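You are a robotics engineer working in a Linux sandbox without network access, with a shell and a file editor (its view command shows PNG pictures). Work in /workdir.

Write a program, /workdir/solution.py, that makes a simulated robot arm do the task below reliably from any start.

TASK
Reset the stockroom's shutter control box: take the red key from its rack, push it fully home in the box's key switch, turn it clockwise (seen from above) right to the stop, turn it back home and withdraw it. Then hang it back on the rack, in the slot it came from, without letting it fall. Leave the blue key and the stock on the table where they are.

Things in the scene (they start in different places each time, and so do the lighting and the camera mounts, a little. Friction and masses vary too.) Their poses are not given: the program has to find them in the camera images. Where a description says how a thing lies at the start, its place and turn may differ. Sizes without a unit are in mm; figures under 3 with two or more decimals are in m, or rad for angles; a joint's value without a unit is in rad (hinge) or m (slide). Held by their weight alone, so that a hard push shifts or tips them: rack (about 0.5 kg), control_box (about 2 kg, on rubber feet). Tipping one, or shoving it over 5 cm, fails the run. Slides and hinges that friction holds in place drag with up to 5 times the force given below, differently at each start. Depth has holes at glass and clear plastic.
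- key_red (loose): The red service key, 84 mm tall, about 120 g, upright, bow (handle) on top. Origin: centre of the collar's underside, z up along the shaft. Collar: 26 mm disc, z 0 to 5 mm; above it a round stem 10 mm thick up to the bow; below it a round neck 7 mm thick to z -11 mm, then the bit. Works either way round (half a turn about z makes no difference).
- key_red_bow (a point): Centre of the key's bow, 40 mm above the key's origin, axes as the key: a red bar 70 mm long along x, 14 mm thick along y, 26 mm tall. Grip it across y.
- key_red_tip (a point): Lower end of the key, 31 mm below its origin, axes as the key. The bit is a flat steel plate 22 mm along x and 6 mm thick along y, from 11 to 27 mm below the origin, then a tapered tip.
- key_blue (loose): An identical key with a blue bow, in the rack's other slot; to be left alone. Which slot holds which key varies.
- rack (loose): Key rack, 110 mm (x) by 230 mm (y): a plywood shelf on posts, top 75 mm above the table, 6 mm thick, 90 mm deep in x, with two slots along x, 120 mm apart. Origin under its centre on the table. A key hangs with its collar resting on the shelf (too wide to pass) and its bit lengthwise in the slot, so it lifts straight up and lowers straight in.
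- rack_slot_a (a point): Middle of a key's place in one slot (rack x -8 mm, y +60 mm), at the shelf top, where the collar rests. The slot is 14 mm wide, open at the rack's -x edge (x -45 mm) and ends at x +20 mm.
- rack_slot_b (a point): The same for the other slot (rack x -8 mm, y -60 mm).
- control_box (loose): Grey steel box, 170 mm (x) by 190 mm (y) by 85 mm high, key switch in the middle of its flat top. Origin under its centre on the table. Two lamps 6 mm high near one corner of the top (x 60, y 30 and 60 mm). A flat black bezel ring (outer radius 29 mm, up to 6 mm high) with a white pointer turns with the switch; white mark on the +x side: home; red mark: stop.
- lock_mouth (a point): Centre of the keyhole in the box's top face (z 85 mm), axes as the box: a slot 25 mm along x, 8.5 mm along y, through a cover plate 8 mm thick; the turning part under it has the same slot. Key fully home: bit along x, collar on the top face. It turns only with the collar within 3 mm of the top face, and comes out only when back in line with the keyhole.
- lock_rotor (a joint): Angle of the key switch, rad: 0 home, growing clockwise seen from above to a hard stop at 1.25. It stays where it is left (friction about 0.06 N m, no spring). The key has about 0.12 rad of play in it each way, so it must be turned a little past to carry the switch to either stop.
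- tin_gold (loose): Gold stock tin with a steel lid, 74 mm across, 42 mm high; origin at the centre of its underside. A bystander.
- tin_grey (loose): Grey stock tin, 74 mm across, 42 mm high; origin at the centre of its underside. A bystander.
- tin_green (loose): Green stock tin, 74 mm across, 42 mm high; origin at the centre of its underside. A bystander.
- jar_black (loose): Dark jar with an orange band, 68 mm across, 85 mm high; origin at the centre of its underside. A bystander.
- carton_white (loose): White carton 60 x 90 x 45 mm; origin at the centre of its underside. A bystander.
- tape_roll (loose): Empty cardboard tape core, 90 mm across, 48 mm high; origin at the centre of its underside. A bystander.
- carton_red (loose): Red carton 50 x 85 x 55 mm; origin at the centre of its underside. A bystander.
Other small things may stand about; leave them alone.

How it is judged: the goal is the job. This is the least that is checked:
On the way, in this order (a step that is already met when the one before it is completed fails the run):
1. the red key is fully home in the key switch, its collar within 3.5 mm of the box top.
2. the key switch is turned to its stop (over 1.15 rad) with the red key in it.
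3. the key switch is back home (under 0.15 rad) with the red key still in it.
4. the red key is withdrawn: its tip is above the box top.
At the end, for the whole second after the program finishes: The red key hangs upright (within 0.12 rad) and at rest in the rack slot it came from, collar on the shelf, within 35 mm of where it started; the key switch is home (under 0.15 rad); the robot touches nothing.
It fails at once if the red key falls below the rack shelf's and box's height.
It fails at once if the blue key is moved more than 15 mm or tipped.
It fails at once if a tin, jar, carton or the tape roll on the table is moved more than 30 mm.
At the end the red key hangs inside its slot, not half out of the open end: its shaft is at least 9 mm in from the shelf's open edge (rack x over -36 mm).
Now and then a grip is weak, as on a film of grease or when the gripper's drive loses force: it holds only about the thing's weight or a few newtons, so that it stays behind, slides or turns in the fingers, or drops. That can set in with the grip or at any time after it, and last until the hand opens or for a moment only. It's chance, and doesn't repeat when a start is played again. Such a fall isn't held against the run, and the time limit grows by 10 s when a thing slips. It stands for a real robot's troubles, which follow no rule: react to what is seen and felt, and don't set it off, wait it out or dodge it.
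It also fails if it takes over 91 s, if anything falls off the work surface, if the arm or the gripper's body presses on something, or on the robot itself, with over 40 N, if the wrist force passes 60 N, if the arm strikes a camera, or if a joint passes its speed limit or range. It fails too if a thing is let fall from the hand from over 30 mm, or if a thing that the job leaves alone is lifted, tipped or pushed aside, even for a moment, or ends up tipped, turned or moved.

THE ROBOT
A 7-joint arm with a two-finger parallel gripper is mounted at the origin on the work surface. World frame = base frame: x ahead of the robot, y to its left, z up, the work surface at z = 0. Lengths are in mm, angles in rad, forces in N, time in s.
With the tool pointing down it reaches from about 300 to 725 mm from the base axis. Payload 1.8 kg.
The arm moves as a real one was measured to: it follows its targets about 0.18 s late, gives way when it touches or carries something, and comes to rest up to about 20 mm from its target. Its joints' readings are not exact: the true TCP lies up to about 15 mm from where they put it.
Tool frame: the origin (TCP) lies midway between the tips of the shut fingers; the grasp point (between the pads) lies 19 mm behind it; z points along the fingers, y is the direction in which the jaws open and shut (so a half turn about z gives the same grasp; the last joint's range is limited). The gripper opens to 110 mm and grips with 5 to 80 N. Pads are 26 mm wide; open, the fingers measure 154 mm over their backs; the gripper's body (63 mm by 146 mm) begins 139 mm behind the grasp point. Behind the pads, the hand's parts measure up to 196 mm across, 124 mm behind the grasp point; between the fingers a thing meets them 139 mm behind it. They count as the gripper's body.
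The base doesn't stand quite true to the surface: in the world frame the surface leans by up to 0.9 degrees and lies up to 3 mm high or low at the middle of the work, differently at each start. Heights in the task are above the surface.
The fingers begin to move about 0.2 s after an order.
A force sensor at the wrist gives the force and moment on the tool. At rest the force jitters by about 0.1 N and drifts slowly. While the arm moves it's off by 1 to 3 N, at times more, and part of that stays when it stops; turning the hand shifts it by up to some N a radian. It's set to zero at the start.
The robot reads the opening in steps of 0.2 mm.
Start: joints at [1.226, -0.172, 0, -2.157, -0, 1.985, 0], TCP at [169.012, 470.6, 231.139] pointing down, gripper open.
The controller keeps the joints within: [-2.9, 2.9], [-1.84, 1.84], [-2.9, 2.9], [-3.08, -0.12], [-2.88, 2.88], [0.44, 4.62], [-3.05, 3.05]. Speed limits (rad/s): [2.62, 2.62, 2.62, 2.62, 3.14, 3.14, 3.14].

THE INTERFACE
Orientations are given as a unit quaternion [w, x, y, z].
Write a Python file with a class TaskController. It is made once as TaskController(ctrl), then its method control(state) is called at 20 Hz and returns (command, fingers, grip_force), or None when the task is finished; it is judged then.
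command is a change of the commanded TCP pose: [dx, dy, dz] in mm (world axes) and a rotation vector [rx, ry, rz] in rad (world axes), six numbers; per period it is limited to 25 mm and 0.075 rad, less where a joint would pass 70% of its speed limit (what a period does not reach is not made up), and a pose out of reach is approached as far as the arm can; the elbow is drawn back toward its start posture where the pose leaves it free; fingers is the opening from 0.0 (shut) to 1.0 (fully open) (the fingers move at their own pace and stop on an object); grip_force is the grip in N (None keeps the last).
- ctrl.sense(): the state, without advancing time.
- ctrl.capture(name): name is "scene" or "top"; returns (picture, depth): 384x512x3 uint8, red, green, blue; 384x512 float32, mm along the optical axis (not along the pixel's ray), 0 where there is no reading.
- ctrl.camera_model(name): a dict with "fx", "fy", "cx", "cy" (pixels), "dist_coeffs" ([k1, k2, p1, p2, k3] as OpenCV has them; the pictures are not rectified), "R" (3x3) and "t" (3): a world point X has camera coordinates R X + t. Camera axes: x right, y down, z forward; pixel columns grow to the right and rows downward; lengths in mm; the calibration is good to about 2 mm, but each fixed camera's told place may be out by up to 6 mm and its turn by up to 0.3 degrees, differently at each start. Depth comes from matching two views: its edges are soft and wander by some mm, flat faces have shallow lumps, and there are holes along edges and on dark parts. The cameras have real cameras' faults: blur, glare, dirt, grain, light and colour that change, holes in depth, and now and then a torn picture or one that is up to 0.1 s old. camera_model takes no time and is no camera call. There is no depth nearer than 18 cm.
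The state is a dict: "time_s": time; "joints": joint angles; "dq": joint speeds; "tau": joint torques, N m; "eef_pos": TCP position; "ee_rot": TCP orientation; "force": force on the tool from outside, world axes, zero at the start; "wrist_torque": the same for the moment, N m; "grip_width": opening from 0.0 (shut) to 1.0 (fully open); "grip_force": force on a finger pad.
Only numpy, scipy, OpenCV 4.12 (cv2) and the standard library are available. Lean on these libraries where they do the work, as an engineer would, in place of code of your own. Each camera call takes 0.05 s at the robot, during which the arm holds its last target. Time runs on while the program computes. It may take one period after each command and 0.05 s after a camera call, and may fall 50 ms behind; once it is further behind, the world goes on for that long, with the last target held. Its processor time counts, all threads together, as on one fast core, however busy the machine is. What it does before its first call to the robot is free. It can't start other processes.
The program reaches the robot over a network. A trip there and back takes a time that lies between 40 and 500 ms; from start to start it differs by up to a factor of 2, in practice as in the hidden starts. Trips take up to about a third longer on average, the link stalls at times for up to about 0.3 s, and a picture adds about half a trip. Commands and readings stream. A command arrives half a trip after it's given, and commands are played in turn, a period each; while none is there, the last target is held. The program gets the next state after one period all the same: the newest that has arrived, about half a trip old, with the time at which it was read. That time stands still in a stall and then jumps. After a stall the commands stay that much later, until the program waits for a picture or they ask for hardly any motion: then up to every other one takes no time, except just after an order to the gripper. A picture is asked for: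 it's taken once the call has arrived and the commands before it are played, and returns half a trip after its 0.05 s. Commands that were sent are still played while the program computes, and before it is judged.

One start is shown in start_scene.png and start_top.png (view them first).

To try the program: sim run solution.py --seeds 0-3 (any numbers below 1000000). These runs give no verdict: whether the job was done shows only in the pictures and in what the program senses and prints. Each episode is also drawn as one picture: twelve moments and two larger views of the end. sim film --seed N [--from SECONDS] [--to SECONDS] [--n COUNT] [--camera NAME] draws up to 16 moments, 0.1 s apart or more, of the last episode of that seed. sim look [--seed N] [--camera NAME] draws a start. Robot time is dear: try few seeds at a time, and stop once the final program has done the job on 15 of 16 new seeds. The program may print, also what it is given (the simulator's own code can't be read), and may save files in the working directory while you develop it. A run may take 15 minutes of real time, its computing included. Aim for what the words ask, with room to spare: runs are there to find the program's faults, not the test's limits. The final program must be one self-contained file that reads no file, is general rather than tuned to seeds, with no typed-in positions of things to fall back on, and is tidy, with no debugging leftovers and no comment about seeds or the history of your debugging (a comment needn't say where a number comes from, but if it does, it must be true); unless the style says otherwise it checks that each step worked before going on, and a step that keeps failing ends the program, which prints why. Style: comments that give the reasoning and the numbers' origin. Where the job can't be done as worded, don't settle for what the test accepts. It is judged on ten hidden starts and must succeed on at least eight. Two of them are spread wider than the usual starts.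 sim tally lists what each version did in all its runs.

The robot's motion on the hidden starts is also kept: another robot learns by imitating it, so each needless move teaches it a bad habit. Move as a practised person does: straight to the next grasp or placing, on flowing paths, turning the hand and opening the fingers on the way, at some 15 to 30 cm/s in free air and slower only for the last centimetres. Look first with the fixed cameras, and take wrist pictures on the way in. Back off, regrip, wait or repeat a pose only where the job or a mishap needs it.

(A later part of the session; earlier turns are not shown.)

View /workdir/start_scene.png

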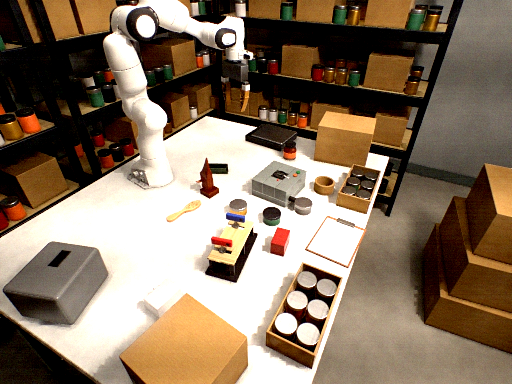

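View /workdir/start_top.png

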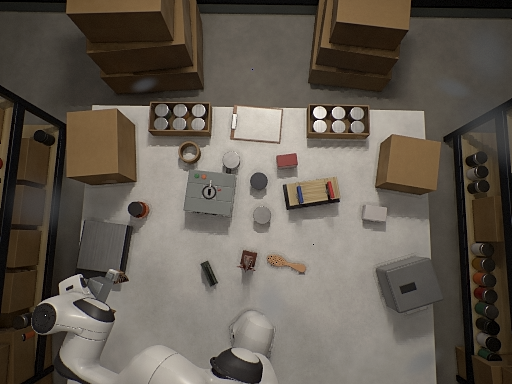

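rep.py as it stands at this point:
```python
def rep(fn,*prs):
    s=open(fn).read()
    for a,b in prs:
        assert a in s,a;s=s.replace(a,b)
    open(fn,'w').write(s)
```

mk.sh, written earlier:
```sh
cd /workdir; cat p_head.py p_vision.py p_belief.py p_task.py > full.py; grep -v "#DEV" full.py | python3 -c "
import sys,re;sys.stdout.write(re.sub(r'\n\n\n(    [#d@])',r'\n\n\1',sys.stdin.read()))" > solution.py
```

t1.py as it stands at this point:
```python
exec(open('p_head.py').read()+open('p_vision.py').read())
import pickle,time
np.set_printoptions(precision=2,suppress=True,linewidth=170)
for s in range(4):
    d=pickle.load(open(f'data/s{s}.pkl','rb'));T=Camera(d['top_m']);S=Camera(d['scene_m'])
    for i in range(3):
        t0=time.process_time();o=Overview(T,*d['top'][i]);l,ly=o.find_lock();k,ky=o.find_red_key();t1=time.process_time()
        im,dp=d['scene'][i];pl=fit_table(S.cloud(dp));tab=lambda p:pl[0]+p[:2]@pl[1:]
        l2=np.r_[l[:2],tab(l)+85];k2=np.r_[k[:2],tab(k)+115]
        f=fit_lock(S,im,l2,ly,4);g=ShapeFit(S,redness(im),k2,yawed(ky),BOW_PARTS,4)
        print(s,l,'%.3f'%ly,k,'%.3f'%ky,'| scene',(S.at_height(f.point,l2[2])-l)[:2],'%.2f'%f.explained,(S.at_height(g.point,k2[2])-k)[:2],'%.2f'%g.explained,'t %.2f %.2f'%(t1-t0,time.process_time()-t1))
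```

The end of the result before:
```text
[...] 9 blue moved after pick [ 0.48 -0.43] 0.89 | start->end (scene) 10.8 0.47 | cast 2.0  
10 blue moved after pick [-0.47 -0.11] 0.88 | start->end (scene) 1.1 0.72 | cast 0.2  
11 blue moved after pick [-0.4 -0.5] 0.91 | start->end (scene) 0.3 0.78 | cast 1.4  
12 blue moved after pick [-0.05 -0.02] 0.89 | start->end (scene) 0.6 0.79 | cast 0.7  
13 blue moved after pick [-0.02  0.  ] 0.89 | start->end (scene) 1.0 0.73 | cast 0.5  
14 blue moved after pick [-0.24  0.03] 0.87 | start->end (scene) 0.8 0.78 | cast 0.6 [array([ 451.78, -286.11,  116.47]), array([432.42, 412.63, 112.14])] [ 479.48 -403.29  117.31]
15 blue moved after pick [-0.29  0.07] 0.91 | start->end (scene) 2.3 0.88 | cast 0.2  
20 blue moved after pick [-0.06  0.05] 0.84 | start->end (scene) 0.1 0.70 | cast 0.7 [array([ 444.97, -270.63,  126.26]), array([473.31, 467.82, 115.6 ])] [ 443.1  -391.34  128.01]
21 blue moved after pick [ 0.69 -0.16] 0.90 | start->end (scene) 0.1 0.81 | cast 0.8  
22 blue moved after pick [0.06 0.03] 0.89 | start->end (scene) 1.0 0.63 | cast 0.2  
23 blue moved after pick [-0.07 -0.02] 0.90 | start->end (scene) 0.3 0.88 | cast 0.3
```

```bash
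cd /workdir; cat > v11.py <<'E'
exec(open('replay.py').read())
cols=[]
for sd in (6,9,4,15):
    d=pickle.load(open('cal/r%d.pkl'%sd,'rb'));T=TaskController(Fake(d));T.read(d['log'][0][0]);T.survey();b=T.belief;S=T.cameras['scene']
    u=np.round(S.project(b.value(b.seen('scene',T.rack.collar)))).astype(int);sc=[p[1][0] for p in d['pics'] if p[0]=='scene'];o=[]
    for x in(sc[0],sc[-1]):
        y=cv2.resize(x[u[1]-36:u[1]+44,u[0]-38:u[0]+38,::-1],None,fx=6,fy=6,interpolation=2);y[::60]=y[:,::60]=(0,200,0);o.append(y)
    cols.append(np.vstack(o))
cv2.imwrite('b.png',np.hstack(cols))
E
python3 v11.py
```

View /workdir/b.png

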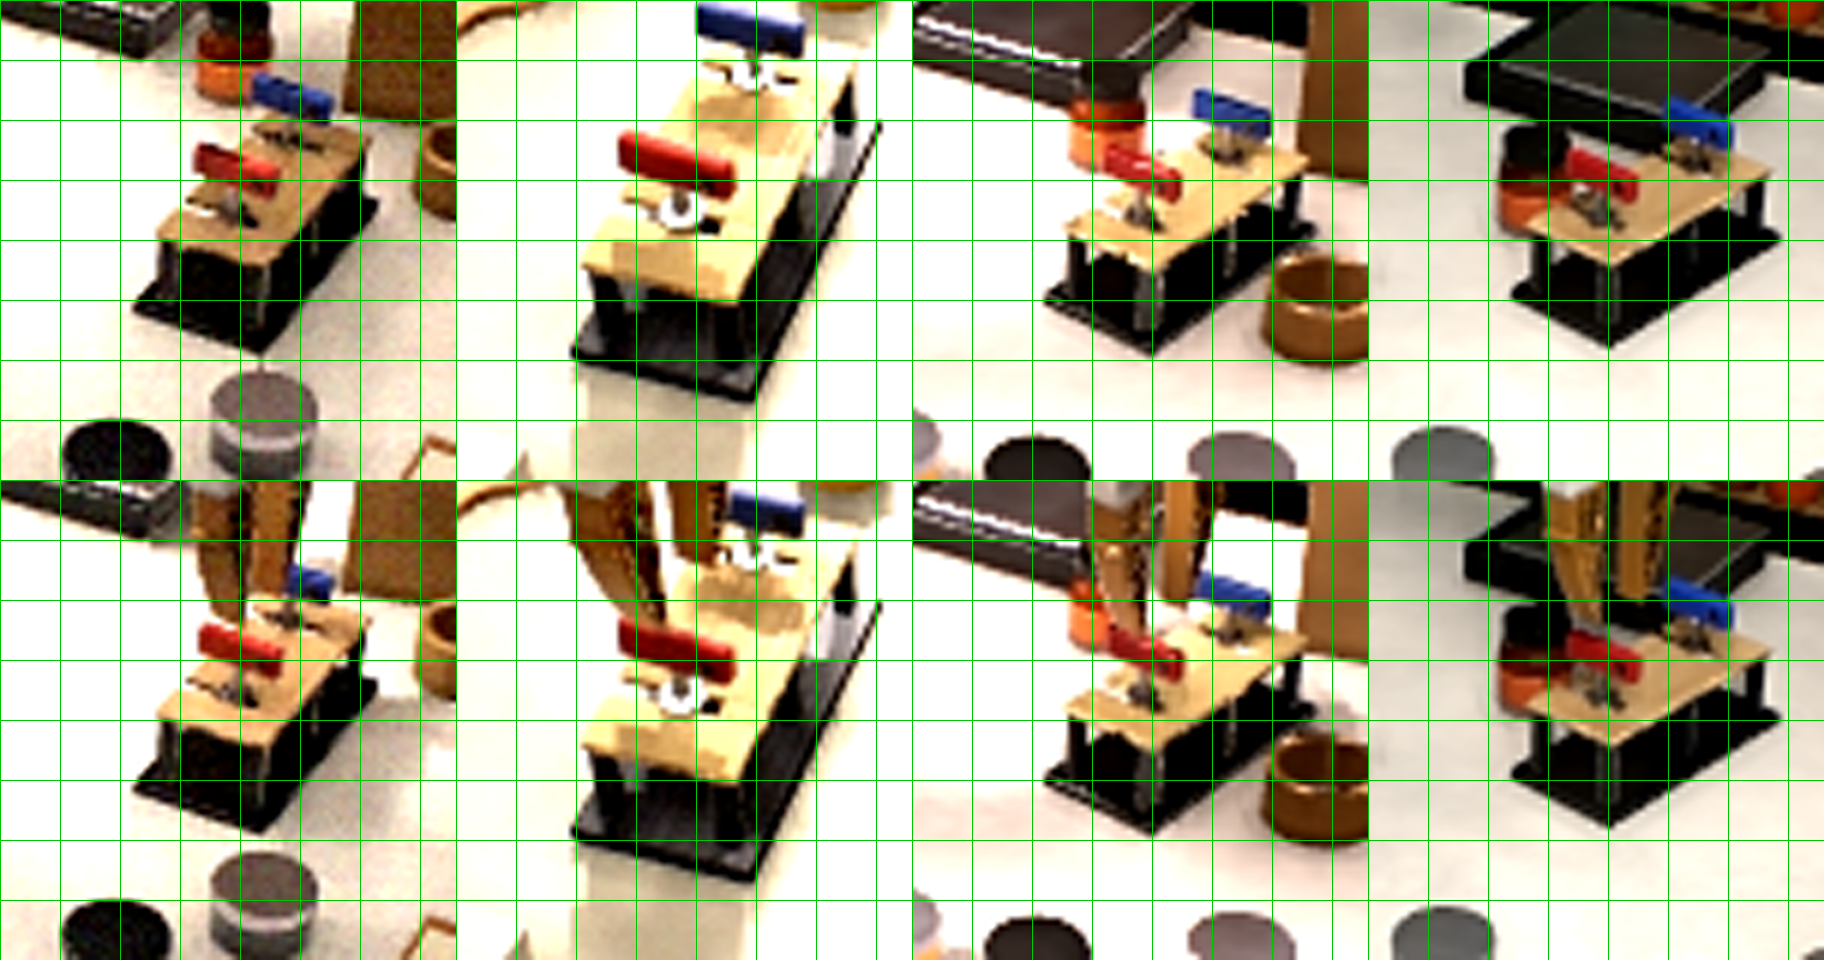

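```bash
cd /workdir; sh mk.sh; python3 - <<'E'
import re,ast
s=open('solution.py').read();t=ast.parse(s)
names=[n.name for n in ast.walk(t) if isinstance(n,(ast.FunctionDef,ast.ClassDef))]+[x.id for n in ast.walk(t) if isinstance(n,ast.Assign) for x in n.targets if isinstance(x,ast.Name)]
print('unused',[n for n in set(names) if len(re.findall(r'\b%s\b'%n,s))<2], len(s.splitlines()),max(map(len,s.splitlines())))
E
grep -n -i 'seed\|DEV\b\|pickle\|open(\|note(' solution.py; sed -n '1,/^# The job/p' solution.py | sed -n '1,60p;330,560p'; sim run solution.py --seeds 100-107
```

```text
unused ['BOW_TO_TIP'] 1190 115
"""Key switch reset: take the red key, work the switch to its stop and back, hang the key up.

The keyhole leaves 1.25 mm each side of the bit, while the joint readings and the told camera
poses are each out by up to a centimetre. Three parts close that gap:

* Vision fits the known shapes (lock, bow, the cap on the arm's own wrist) to the pictures.
* Belief, one linear Kalman filter, pools those fits into the joint offsets, the camera errors
  and the places of things, so that the hand is known *relative to* the key and the lock.
* Servo feeds the arm's joint friction forward, so that it goes where it is sent.

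TaskController strings the steps together and checks each by force, finger opening or sight.
Units are mm, rad, N and s, except torques (N m) and the arm model (SI).
"""
from collections import deque

import cv2
import numpy as np
from scipy import ndimage, optimize, special

cv2.setNumThreads(1)  # processor time is counted over all threads, so more would gain nothing

# ---- Figures from the task description ----
BOX_TOP = 85.0
SHELF_TOP = 75.0
BOW_HALF = np.array([35.0, 7.0, 13.0])
BOW_ABOVE_COLLAR = 40.0
TIP_BELOW_COLLAR = 31.0
BOW_TO_TIP = BOW_ABOVE_COLLAR + TIP_BELOW_COLLAR
KEY_SPACING = 120.0
BEZEL_RADIUS = 29.0
LAMPS = np.array([[60.0, 30.0], [60.0, 60.0]])  # orange, green
STOP_ANGLE = 1.25
KEY_PLAY = 0.12
GRASP_POINT = 19.0  # behind the fingertips
MAX_OPENING = 110.0
PERIOD = 0.05
START_JOINTS = np.array([1.226, -0.172, 0.0, -2.157, 0.0, 1.985, 0.0])

UP = np.array([0.0, 0.0, 1.0])


class Failure(Exception):
    """A step that cannot be completed; the message says why."""


# --------------------------------------------------------------------------------------------
# Geometry and the arm
# --------------------------------------------------------------------------------------------

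def rotation(vector):
    return cv2.Rodrigues(np.asarray(vector, float))[0]


def rotation_vector(matrix):
    return cv2.Rodrigues(matrix)[0].ravel()


def yawed(yaw):
    return rotation(yaw * UP)

        rings = self.camera.project(centre + disc((BEZEL_RADIUS + BEZEL_INNER) / 2, count=32)) + shifts[:, None]
        # The root favours a ring that is dark all the way round over one very dark line.
        scores = np.sqrt(cv2.remap(thin_dark, rings.astype(np.float32), None, cv2.INTER_LINEAR)).sum(axis=1)
        return self._lifted(centre + self.camera.unproject_shift(centre, shifts[scores.argmax()]), BOX_TOP)

    def _lamp_heading(self, centre):
        """The box's heading to 0.02 rad: the one that puts an orange and a green lamp in place."""
        yaws = np.arange(-np.pi, np.pi, 0.02)
        spots = (LAMPS @ [1, 1j])[:, None] * np.exp(1j * yaws)
        pixels = self.camera.project(centre + np.dstack([spots.real, spots.imag, np.full(spots.shape, 5.0)]))
        smooth = cv2.GaussianBlur(self.picture, (0, 0), 1.0)
        orange, green = cv2.remap(smooth, pixels.astype(np.float32), None, cv2.INTER_LINEAR).astype(float)
        return yaws[np.argmax(orange[:, 0] - orange[:, 1] + green[:, 1] - green[:, 0])]

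    def _bows(self, colour):
        """(point, yaw) of each bar of this colour that could be a bow in the rack, best first."""
        middle = SHELF_TOP + BOW_ABOVE_COLLAR
        # Depth is blurred over so thin a bar, or missing, so it only has to allow the height.
        allowed = ((self.height > SHELF_TOP + 22) & (self.height < middle + 35)) | self.holes
        allowed = cv2.dilate(allowed.astype(np.uint8), np.ones((5, 5))) > 0
        # Cutting at half the local peak outlines a bar the same in any light.
        smooth = cv2.GaussianBlur(colour, (0, 0), 0.7)
        mask = (smooth > np.maximum(15, 0.5 * cv2.dilate(smooth, np.ones((11, 11))))) & self.in_reach
        _, labels, stats, _ = cv2.connectedComponentsWithStats(mask.astype(np.uint8), connectivity=4)
        bows = []
        for label in np.flatnonzero((stats[:, cv2.CC_STAT_AREA] > 30) & (stats[:, cv2.CC_STAT_AREA] < 200)):
            blob = labels == label  # a bow covers about 19 by 4 px
            if allowed[blob].mean() < 0.7:
                continue
            rays = self.camera.rays[blob]
            level = self.table(self.cloud[blob].mean(axis=0)) + middle
            points = self.camera.centre + rays * (level - self.camera.centre[2]) / rays[:, 2:]
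            spread, directions = np.linalg.eigh(np.cov(points[:, :2].T))
            length, width = np.sqrt(12 * abs(spread[::-1]))  # of an even bar with this spread
            if 52 < length < 88 and width < 28:
                yaw = np.arctan2(directions[1, 1], directions[0, 1])
                fit = ShapeFit(self.camera, colour, points.mean(axis=0), yawed(yaw), [BOW], 1, UP)
                if fit.explained > 0.5:
                    bows.append((fit.explained, self._lifted(fit.point, middle), yaw + fit.turn))
        return [bow[1:] for bow in sorted(bows, key=lambda bow: -bow[0])]

    def find_red_key(self):
        """(point, yaw) of the red bow: a red bar with the blue bow, or at least the shelf, beside it."""
        reds, blues = self._bows(redness(self.picture)), self._bows(blueness(self.picture))
        for point, yaw in reds:
            offsets = [abs((blue - point) @ yawed(yaw)) for blue, _ in blues]
            if any(along < 35 and abs(across - KEY_SPACING) < 15 for along, across, _ in offsets):
                return point, yaw
        for point, yaw in reds:
            beside = point + np.array([[0, 30, -BOW_ABOVE_COLLAR], [0, -30, -BOW_ABOVE_COLLAR]]) @ yawed(yaw).T
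            columns, rows = np.clip(self.camera.project(beside).round().astype(int), 0, [511, 383]).T
            if np.all(abs(self.height[rows, columns] - SHELF_TOP) < 15):
                return point, yaw
        raise Failure("the red key is not in view")

    def forget(self, place, radius, above):
        """Drop from the map what stands over a height near a place."""
        near = np.linalg.norm(self.standing[:, :2] - place[:2], axis=1) < radius
        self.standing[near, 2] = np.minimum(self.standing[near, 2], above)

    def highest_near(self, place, radius):
        near = np.linalg.norm(self.standing[:, :2] - place[:2], axis=1) < radius
        return float(self.standing[near, 2].max(initial=0.0))


# The dark round cap on top of the wrist, in wrist axes (outward, sideways, along the tool),
# measured from pictures of the arm in many poses.
CAP_CENTRE = np.array([-2.15, 0.0, -418.7])
CAP_TILT = -0.2
CAP_RADIUS = 32.0
CAP_DOME = 4.6  # its middle stands this far proud of its rim


def fit_cap(camera, picture, centre, axes):
    """Where the wrist cap's centre appears, from the dark-to-light edge round it; or None."""
    grey = cv2.GaussianBlur(cv2.cvtColor(picture, cv2.COLOR_RGB2GRAY).astype(np.float32), (0, 0), 0.6)
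    rim = camera.project(centre + disc(CAP_RADIUS, count=60) @ axes.T)
    normals = (np.roll(rim, -1, axis=0) - np.roll(rim, 1, axis=0))[:, ::-1] * [1, -1]
    normals /= np.linalg.norm(normals, axis=1, keepdims=True)
    normals *= np.sign(np.sum(normals * (rim - rim.mean(axis=0))))

    def rise(pixels):
        inner, outer = (ndimage.map_coordinates(grey, np.moveaxis(pixels + side * normals, -1, 0)[::-1], order=1)
                        for side in (-0.6, 0.6))
        return outer - inner

    shifts = np.mgrid[-10:11, -10:11].reshape(2, -1).T.astype(float)  # 10 px is 26 mm up here
    shift = shifts[np.argmax(np.clip(rise(rim + shifts[:, None]), -15, 15).sum(axis=1))]
    steps = np.arange(-2, 2.01, 0.1)
    design = np.column_stack([normals, np.ones(len(rim))])  # shift, and growth of the radius
    for _ in range(2):
        profile = ndimage.gaussian_filter1d(rise(rim + shift + steps[:, None, None] * normals), 3, axis=0)
        edge, clear = steps[profile.argmax(axis=0)], profile.max(axis=0) > 6
        if clear.sum() < 30:
            return None
        fit = optimize.least_squares(lambda x: (design @ x - edge)[clear], np.zeros(3), loss="cauchy", f_scale=0.2)
        shift = shift + fit.x[:2]
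    if np.sum(abs(fit.fun) < 0.5) < 33:
        return None
    return centre + camera.unproject_shift(centre, shift)


def cap_rise(cloud, centre, axes):
    """How far the cap's face lies beyond where it is expected, along its normal; or None."""
    local = (cloud.reshape(-1, 3) - centre.astype(np.float32)) @ axes.astype(np.float32)
    near = (np.hypot(local[:, 0], local[:, 1]) < 0.65 * CAP_RADIUS) & (abs(local[:, 2]) < 30)
    return float(np.median(local[near, 2])) + CAP_DOME if near.sum() > 40 else None


def spot_bow(camera, picture, depth, centre, yaw, fingers, along, up):
    """The red bow near a place, seen from the side and partly hidden by the fingers.

    Tries it moved by each of `along` (its length) and `up`; returns the best (along, up), or
    None if it isn't there. Good to about 6 mm: enough to tell where a key has slid to.
    """
    middle = camera.project(centre).astype(int)
    pixels = np.clip(middle + np.mgrid[-30:31, -30:31].reshape(2, -1).T, 0, [511, 383])
    distance = camera.R[2] @ (centre - camera.centre)
    # Votes run from -1 (not red) to +1. Red things well behind, and a finger's pixels, abstain.
    # As a share of brightness the bow's redness is 0.3 or more, in shade or glare; a finger's is
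    # under 0.15. The 30 keeps grain in black pixels from counting.
    colours = picture[pixels[:, 1], pixels[:, 0]]
    votes = np.clip((redness(colours, 1.2) / (colours[:, 0] + 30.0) - 0.2) / 0.1, -1, 1)
    votes[(votes > 0) & (depth[pixels[:, 1], pixels[:, 0]] > distance + 70)] = 0
    for finger in fingers:
        votes[outline_distance(camera.project(finger), pixels) < 0.5] = 0
    axes = yawed(yaw)
    # Overexposure eats about 2 mm off the bow's edges.
    corners = centre + block(BOW_HALF - 2) @ axes.T

    # Drawn once, the outline is slid over the votes: over 40 mm its shape hardly changes.
    outline = camera.project(corners)
    cover = special.ndtr(-outline_distance(outline, pixels) / 0.5).reshape(61, 61)
    scores = cv2.filter2D(votes.reshape(61, 61).astype(float), -1, cover, borderType=cv2.BORDER_CONSTANT)
    moves = np.array([(a, u) for a in along for u in up])
    shifts = camera.project(centre + moves @ [axes[:, 0], UP]) - camera.project(centre)
    scores = ndimage.map_coordinates(scores, (30 + shifts).T, order=1)
    return moves[scores.argmax()] if scores.max() > 5 else None


# --------------------------------------------------------------------------------------------
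# Belief
# --------------------------------------------------------------------------------------------

class Belief:
    """Kalman filter over everything that is fixed during a run but not known.

    Its world is the table's: z is height above the surface. All the errors are small, so any
    point is an affine function of the unknowns, kept as a "form": a 3 x (n + 1) matrix that
    multiplies [unknowns, 1]. A fit in a picture then measures a row of such a form.
    """
    # Standard deviations. Base and camera poses: the task's bounds taken as even spreads. The
    # joints' is what the calibration below leaves in doubt; lock and slot are as good as unknown.
    PRIORS = {
        "base": [2.0, 0.009, 0.009],                 # height, lean about x and y
        "joints": [0.001] * 7,
        "top": [3.5] * 3 + [0.003] * 3 + [0.002],    # shift, turn, depth scale
        "scene": [3.5] * 3 + [0.003] * 3 + [0.002],
        "registration": [0.25, 0.25],                # scene depth against its colour, px
        "lock": [30.0, 30.0],
        "slot": [30.0, 30.0],
    }
    WORK_CENTRE = np.array([500.0, 0.0, 0.0])
    # Calibration of this arm and camera: a least-squares fit to pictures of the wrist and to the
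    # joint readings with the key seated in the lock. They belong to the robot, not to a start.
    REGISTRATION = np.array([-0.2, -0.3])
    JOINT_OFFSETS = np.array([0.0017, 0.0054, 0.0048, 0.0028, 0.0269, -0.0182, 0.0])

    def __init__(self, cameras):
        self.cameras, self.columns, spreads = cameras, {}, []
        for name, values in self.PRIORS.items():
            self.columns[name] = slice(len(spreads), len(spreads) + len(values))
            spreads += values
        self.mean = np.append(np.zeros(len(spreads)), 1.0)
        self.mean[self.columns["registration"]] = self.REGISTRATION
        self.mean[self.columns["joints"]] = self.JOINT_OFFSETS
        self.covariance = np.diag(np.append(spreads, 0.0) ** 2)

    def form(self, constant, **terms):
        form = np.zeros((3, len(self.mean)))
        form[:, -1] = constant
        for name, matrix in terms.items():
            form[:, self.columns[name]] = matrix
        return form

    def value(self, form):
        return form @ self.mean

    def place(self, name, near, height):
        """A point at a known height whose x and y are unknowns."""
        return self.form([near[0], near[1], height], **{name: np.eye(3, 2)})

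    def _base_terms(self, point):
        return np.column_stack([UP, -cross_matrix(point - self.WORK_CENTRE)[:, :2]])

    def on_arm(self, pose, point):
        """The true place of what the joint readings put at `point` on the hand."""
        return self.form(point, joints=pose.point_jacobian(point), base=self._base_terms(point))

    def hand_tilt(self, pose):
        """The rotation vector that takes the hand's orientation as read to the true one."""
        lean = np.append(self.mean[self.columns["base"]][1:], 0.0)
        return pose.axes.T @ self.mean[self.columns["joints"]] + lean

    def seen(self, name, form, by_depth=False):
        """The form of a point's place in a camera's told frame."""
        camera, point = self.cameras[name], self.value(form)
        arm = point - camera.centre
        terms = {name: np.column_stack([np.eye(3), -cross_matrix(arm), arm]), "base": -self._base_terms(point)}
        if by_depth and name == "scene":
            terms["registration"] = camera.R[:2].T * (camera.R[2] @ arm) / camera.K[0, 0]
        return form + self.form(np.zeros(3), **terms)

    def measure(self, rows, values, spread):
        """Take in rows @ [unknowns, 1] = values, unless that is too unlikely to be a true fit."""
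        rows = np.atleast_2d(rows)
        surprise = values - rows @ self.mean
        total = rows @ self.covariance @ rows.T + spread ** 2 * np.eye(len(rows))
        if surprise @ np.linalg.solve(total, surprise) > 4.5 ** 2:  # standard deviations
            return False
        gain = np.linalg.solve(total, rows @ self.covariance).T
        self.mean = self.mean + gain @ surprise
        self.covariance = self.covariance - gain @ total @ gain.T
        return True

    def measure_sight(self, name, form, point, spread):
        """A picture shows this point on the line of sight through `point`."""
        across = self.cameras[name].across(point)
        return self.measure(across @ self.seen(name, form), across @ point, spread)

    def measure_table(self, name, plane):
seed 100: ran (24.21 s, 0.12 s of it while the program computed)
  peaks (forces smoothed over 0.04 s; joint_speed as a share of its limit): {'wrist_N': 5.99, 'joint_speed': 0.35}
  printed:
    Done: the switch was turned to its stop and back, and the key hangs in its slot.
seed 101: ran (26.58 s)
  peaks (forces smoothed over 0.04 s; joint_speed as a share of its limit): {'wrist_N': 5.94, 'joint_speed': 0.34}
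  printed:
    Done: the switch was turned to its stop and back, and the key hangs in its slot.
seed 102: ran (25.12 s, 0.16 s of it while the program computed)
  peaks (forces smoothed over 0.04 s; joint_speed as a share of its limit): {'wrist_N': 9.42, 'joint_speed': 0.35}
  printed:
    Done: the switch was turned to its stop and back, and the key hangs in its slot.
seed 103: ran (24.17 s, 0.12 s of it while the program computed)
  peaks (forces smoothed over 0.04 s; joint_speed as a share of its limit): {'wrist_N': 5.98, 'joint_speed': 0.35}
  printed:
    Done: the switch was turned to its stop and back, and the key hangs in its slot.
seed 104: ran (23.36 s, 0.14 s of it while the program computed)
  peaks (forces smoothed over 0.04 s; joint_speed as a share of its limit): {'wrist_N': 3.92, 'joint_speed': 0.34}
  printed:
    Done: the switch was turned to its stop and back, and the key hangs in its slot.
seed 105: ran (24.81 s, 0.13 s of it while the program computed)
  peaks (forces smoothed over 0.04 s; joint_speed as a share of its limit): {'wrist_N': 7.89, 'joint_speed': 0.34}
  printed:
    Done: the switch was turned to its stop and back, and the key hangs in its slot.
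seed 106: ran (26.77 s, 0.14 s of it while the program computed)
  peaks (forces smoothed over 0.04 s; joint_speed as a share of its limit): {'wrist_N': 7.01, 'joint_speed': 0.35}
  printed:
    Done: the switch was turned to its stop and back, and the key hangs in its slot.
seed 107: ran (23.77 s, 0.05 s of it while the program computed)
  peaks (forces smoothed over 0.04 s; joint_speed as a share of its limit): {'wrist_N': 5.93, 'joint_speed': 0.35}
  printed:
    Done: the switch was turned to its stop and back, and the key hangs in its slot.
seed 100 drawn, picture: /workdir/pics/film_41_100.png
seed 101 drawn, picture: /workdir/pics/film_41_101.png
seed 102 drawn, picture: /workdir/pics/film_41_102.png
seed 103 drawn, picture: /workdir/pics/film_41_103.png
seed 104 drawn, picture: /workdir/pics/film_41_104.png
seed 105 drawn, picture: /workdir/pics/film_41_105.png
seed 106 drawn, picture: /workdir/pics/film_41_106.png
seed 107 drawn, picture: /workdir/pics/film_41_107.png
8 run
```

```bash
cd /workdir; sed -i '/^BOW_TO_TIP/d' p_head.py; python3 - <<'E'
from rep import rep
rep('p_vision.py',("""the bow's redness is 0.3 or more, in shade or glare; a finger's is
    # under 0.15. The 30""","""the bow's redness is about 0.35, in shade or glare; the orange
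    # fingers' is near 0. The 30"""))
E
sh mk.sh; sim run solution.py --seeds 108-115 | grep -v drawn; sim tally solution.py
```

View /workdir/pics/film_41_102.png

```text
seed 108: ran (24.27 s, 0.17 s of it while the program computed)
  peaks (forces smoothed over 0.04 s; joint_speed as a share of its limit): {'wrist_N': 6.88, 'joint_speed': 0.35}
  printed:
    Done: the switch was turned to its stop and back, and the key hangs in its slot.
seed 109: ran (26.62 s, 0.17 s of it while the program computed)
  peaks (forces smoothed over 0.04 s; joint_speed as a share of its limit): {'wrist_N': 6.4, 'joint_speed': 0.35}
  printed:
    Done: the switch was turned to its stop and back, and the key hangs in its slot.
seed 110: ran (24.77 s, 0.11 s of it while the program computed)
  peaks (forces smoothed over 0.04 s; joint_speed as a share of its limit): {'wrist_N': 5.19, 'joint_speed': 0.34}
  printed:
    Done: the switch was turned to its stop and back, and the key hangs in its slot.
seed 111: ran (22.27 s, 0.07 s of it while the program computed)
  peaks (forces smoothed over 0.04 s; joint_speed as a share of its limit): {'wrist_N': 4.26, 'joint_speed': 0.35}
  printed:
    Done: the switch was turned to its stop and back, and the key hangs in its slot.
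seed 112: ran (25.1 s, 0.06 s of it while the program computed)
  peaks (forces smoothed over 0.04 s; joint_speed as a share of its limit): {'wrist_N': 6.28, 'joint_speed': 0.35}
  printed:
    Done: the switch was turned to its stop and back, and the key hangs in its slot.
seed 113: ran (22.55 s)
  peaks (forces smoothed over 0.04 s; joint_speed as a share of its limit): {'wrist_N': 5.41, 'joint_speed': 0.35}
  printed:
    Done: the switch was turned to its stop and back, and the key hangs in its slot.
seed 114: ran (26.28 s)
  peaks (forces smoothed over 0.04 s; joint_speed as a share of its limit): {'wrist_N': 4.76, 'joint_speed': 0.34}
  printed:
    Done: the switch was turned to its stop and back, and the key hangs in its slot.
seed 115: ran (24.05 s, 0.05 s of it while the program computed)
  peaks (forces smoothed over 0.04 s; joint_speed as a share of its limit): {'wrist_N': 5.63, 'joint_speed': 0.35}
  printed:
    Done: the switch was turned to its stop and back, and the key hangs in its slot.
8 run
versions 1-1: 4 runs
version 2, probe1.py: 1 runs, on seeds 0; peak wrist force 1 N, highest fall 0 mm, largest shift of a thing to be left alone 0 mm
version 3, probe2.py: 3 runs, on seeds 1-3; peak wrist force 2 N, highest fall 0 mm, largest shift of a thing to be left alone 0 mm
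version 4, dev.py: 2 runs, on seeds 0-1; peak wrist force 8 N, highest fall 0 mm, largest shift of a thing to be left alone 631 mm
version 5, dev.py: 4 runs, on seeds 0-3; peak wrist force 9 N, highest fall 0 mm, largest shift of a thing to be left alone 6 mm
version 6, dev.py: 6 runs, on seeds 4-9; peak wrist force 8 N, highest fall 0 mm, largest shift of a thing to be left alone 4 mm
version 7, dev.py: 6 runs, on seeds 10-15; peak wrist force 7 N, highest fall 0 mm, largest shift of a thing to be left alone 2 mm
version 8, dev.py: 1 runs, on seeds 5; peak wrist force 7 N, highest fall 0 mm, largest shift of a thing to be left alone 2 mm
version 9, dev.py: 1 runs, on seeds 8; peak wrist force 12 N, highest fall 0 mm, largest shift of a thing to be left alone 8 mm
version 10, dev.py: 1 runs, on seeds 7; peak wrist force 21 N, highest fall 0 mm, largest shift of a thing to be left alone 3 mm
version 11, dev.py: 4 runs, on seeds 20-23; peak wrist force 6 N, highest fall 0 mm, largest shift of a thing to be left alone 4 mm
version 12, solution.py: 8 runs, on seeds 100-107; peak wrist force 9 N, highest fall 0 mm, largest shift of a thing to be left alone 3 mm
version 13, solution.py as it stands: 8 runs, on seeds 108-115; peak wrist force 7 N, highest fall 0 mm, largest shift of a thing to be left alone 3 mm
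```

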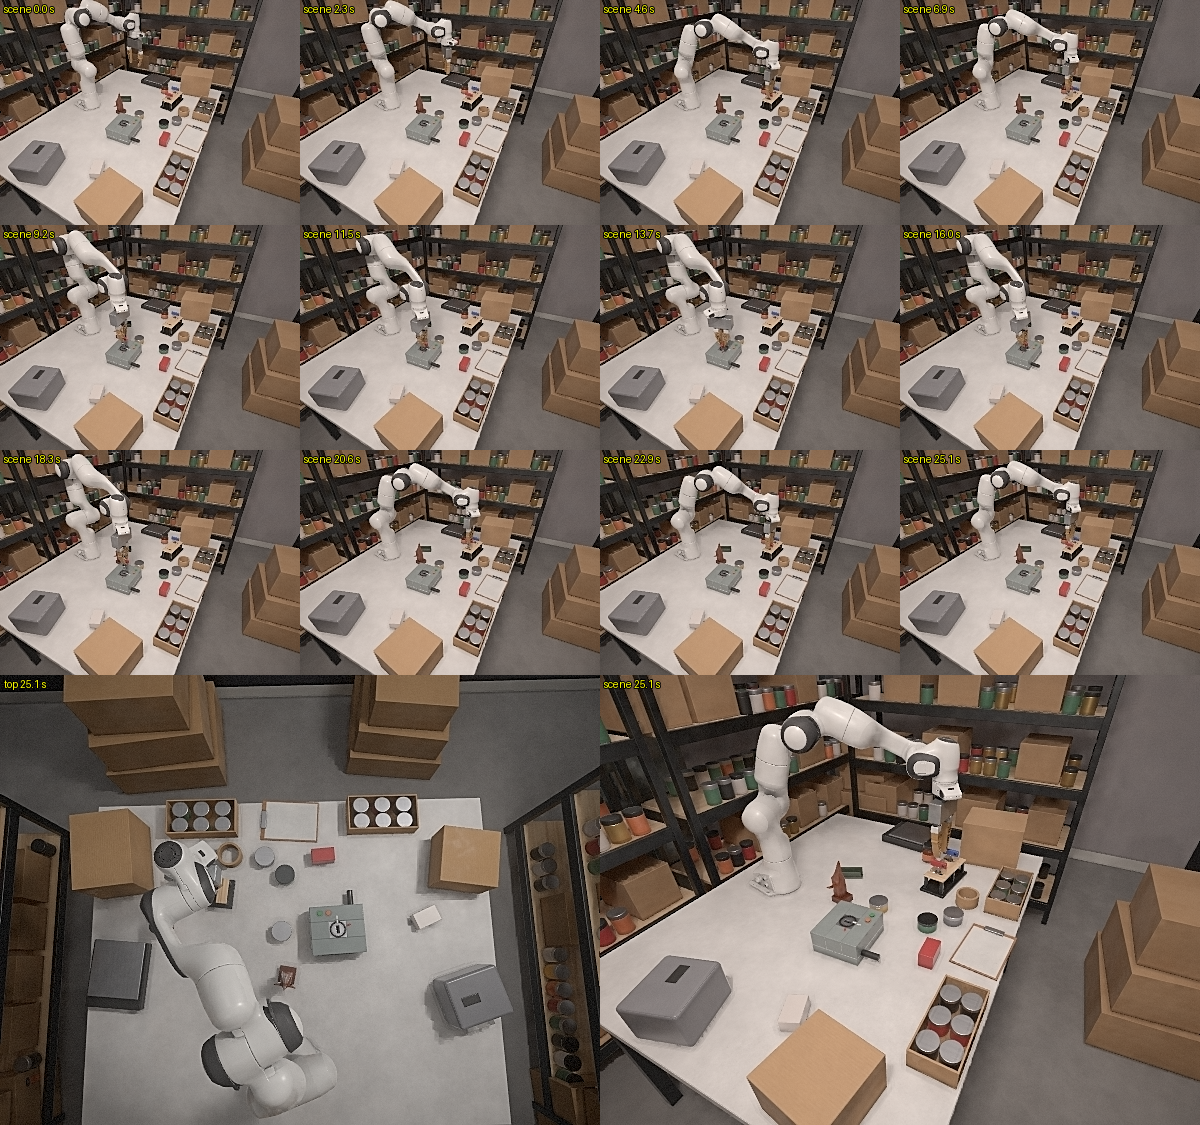

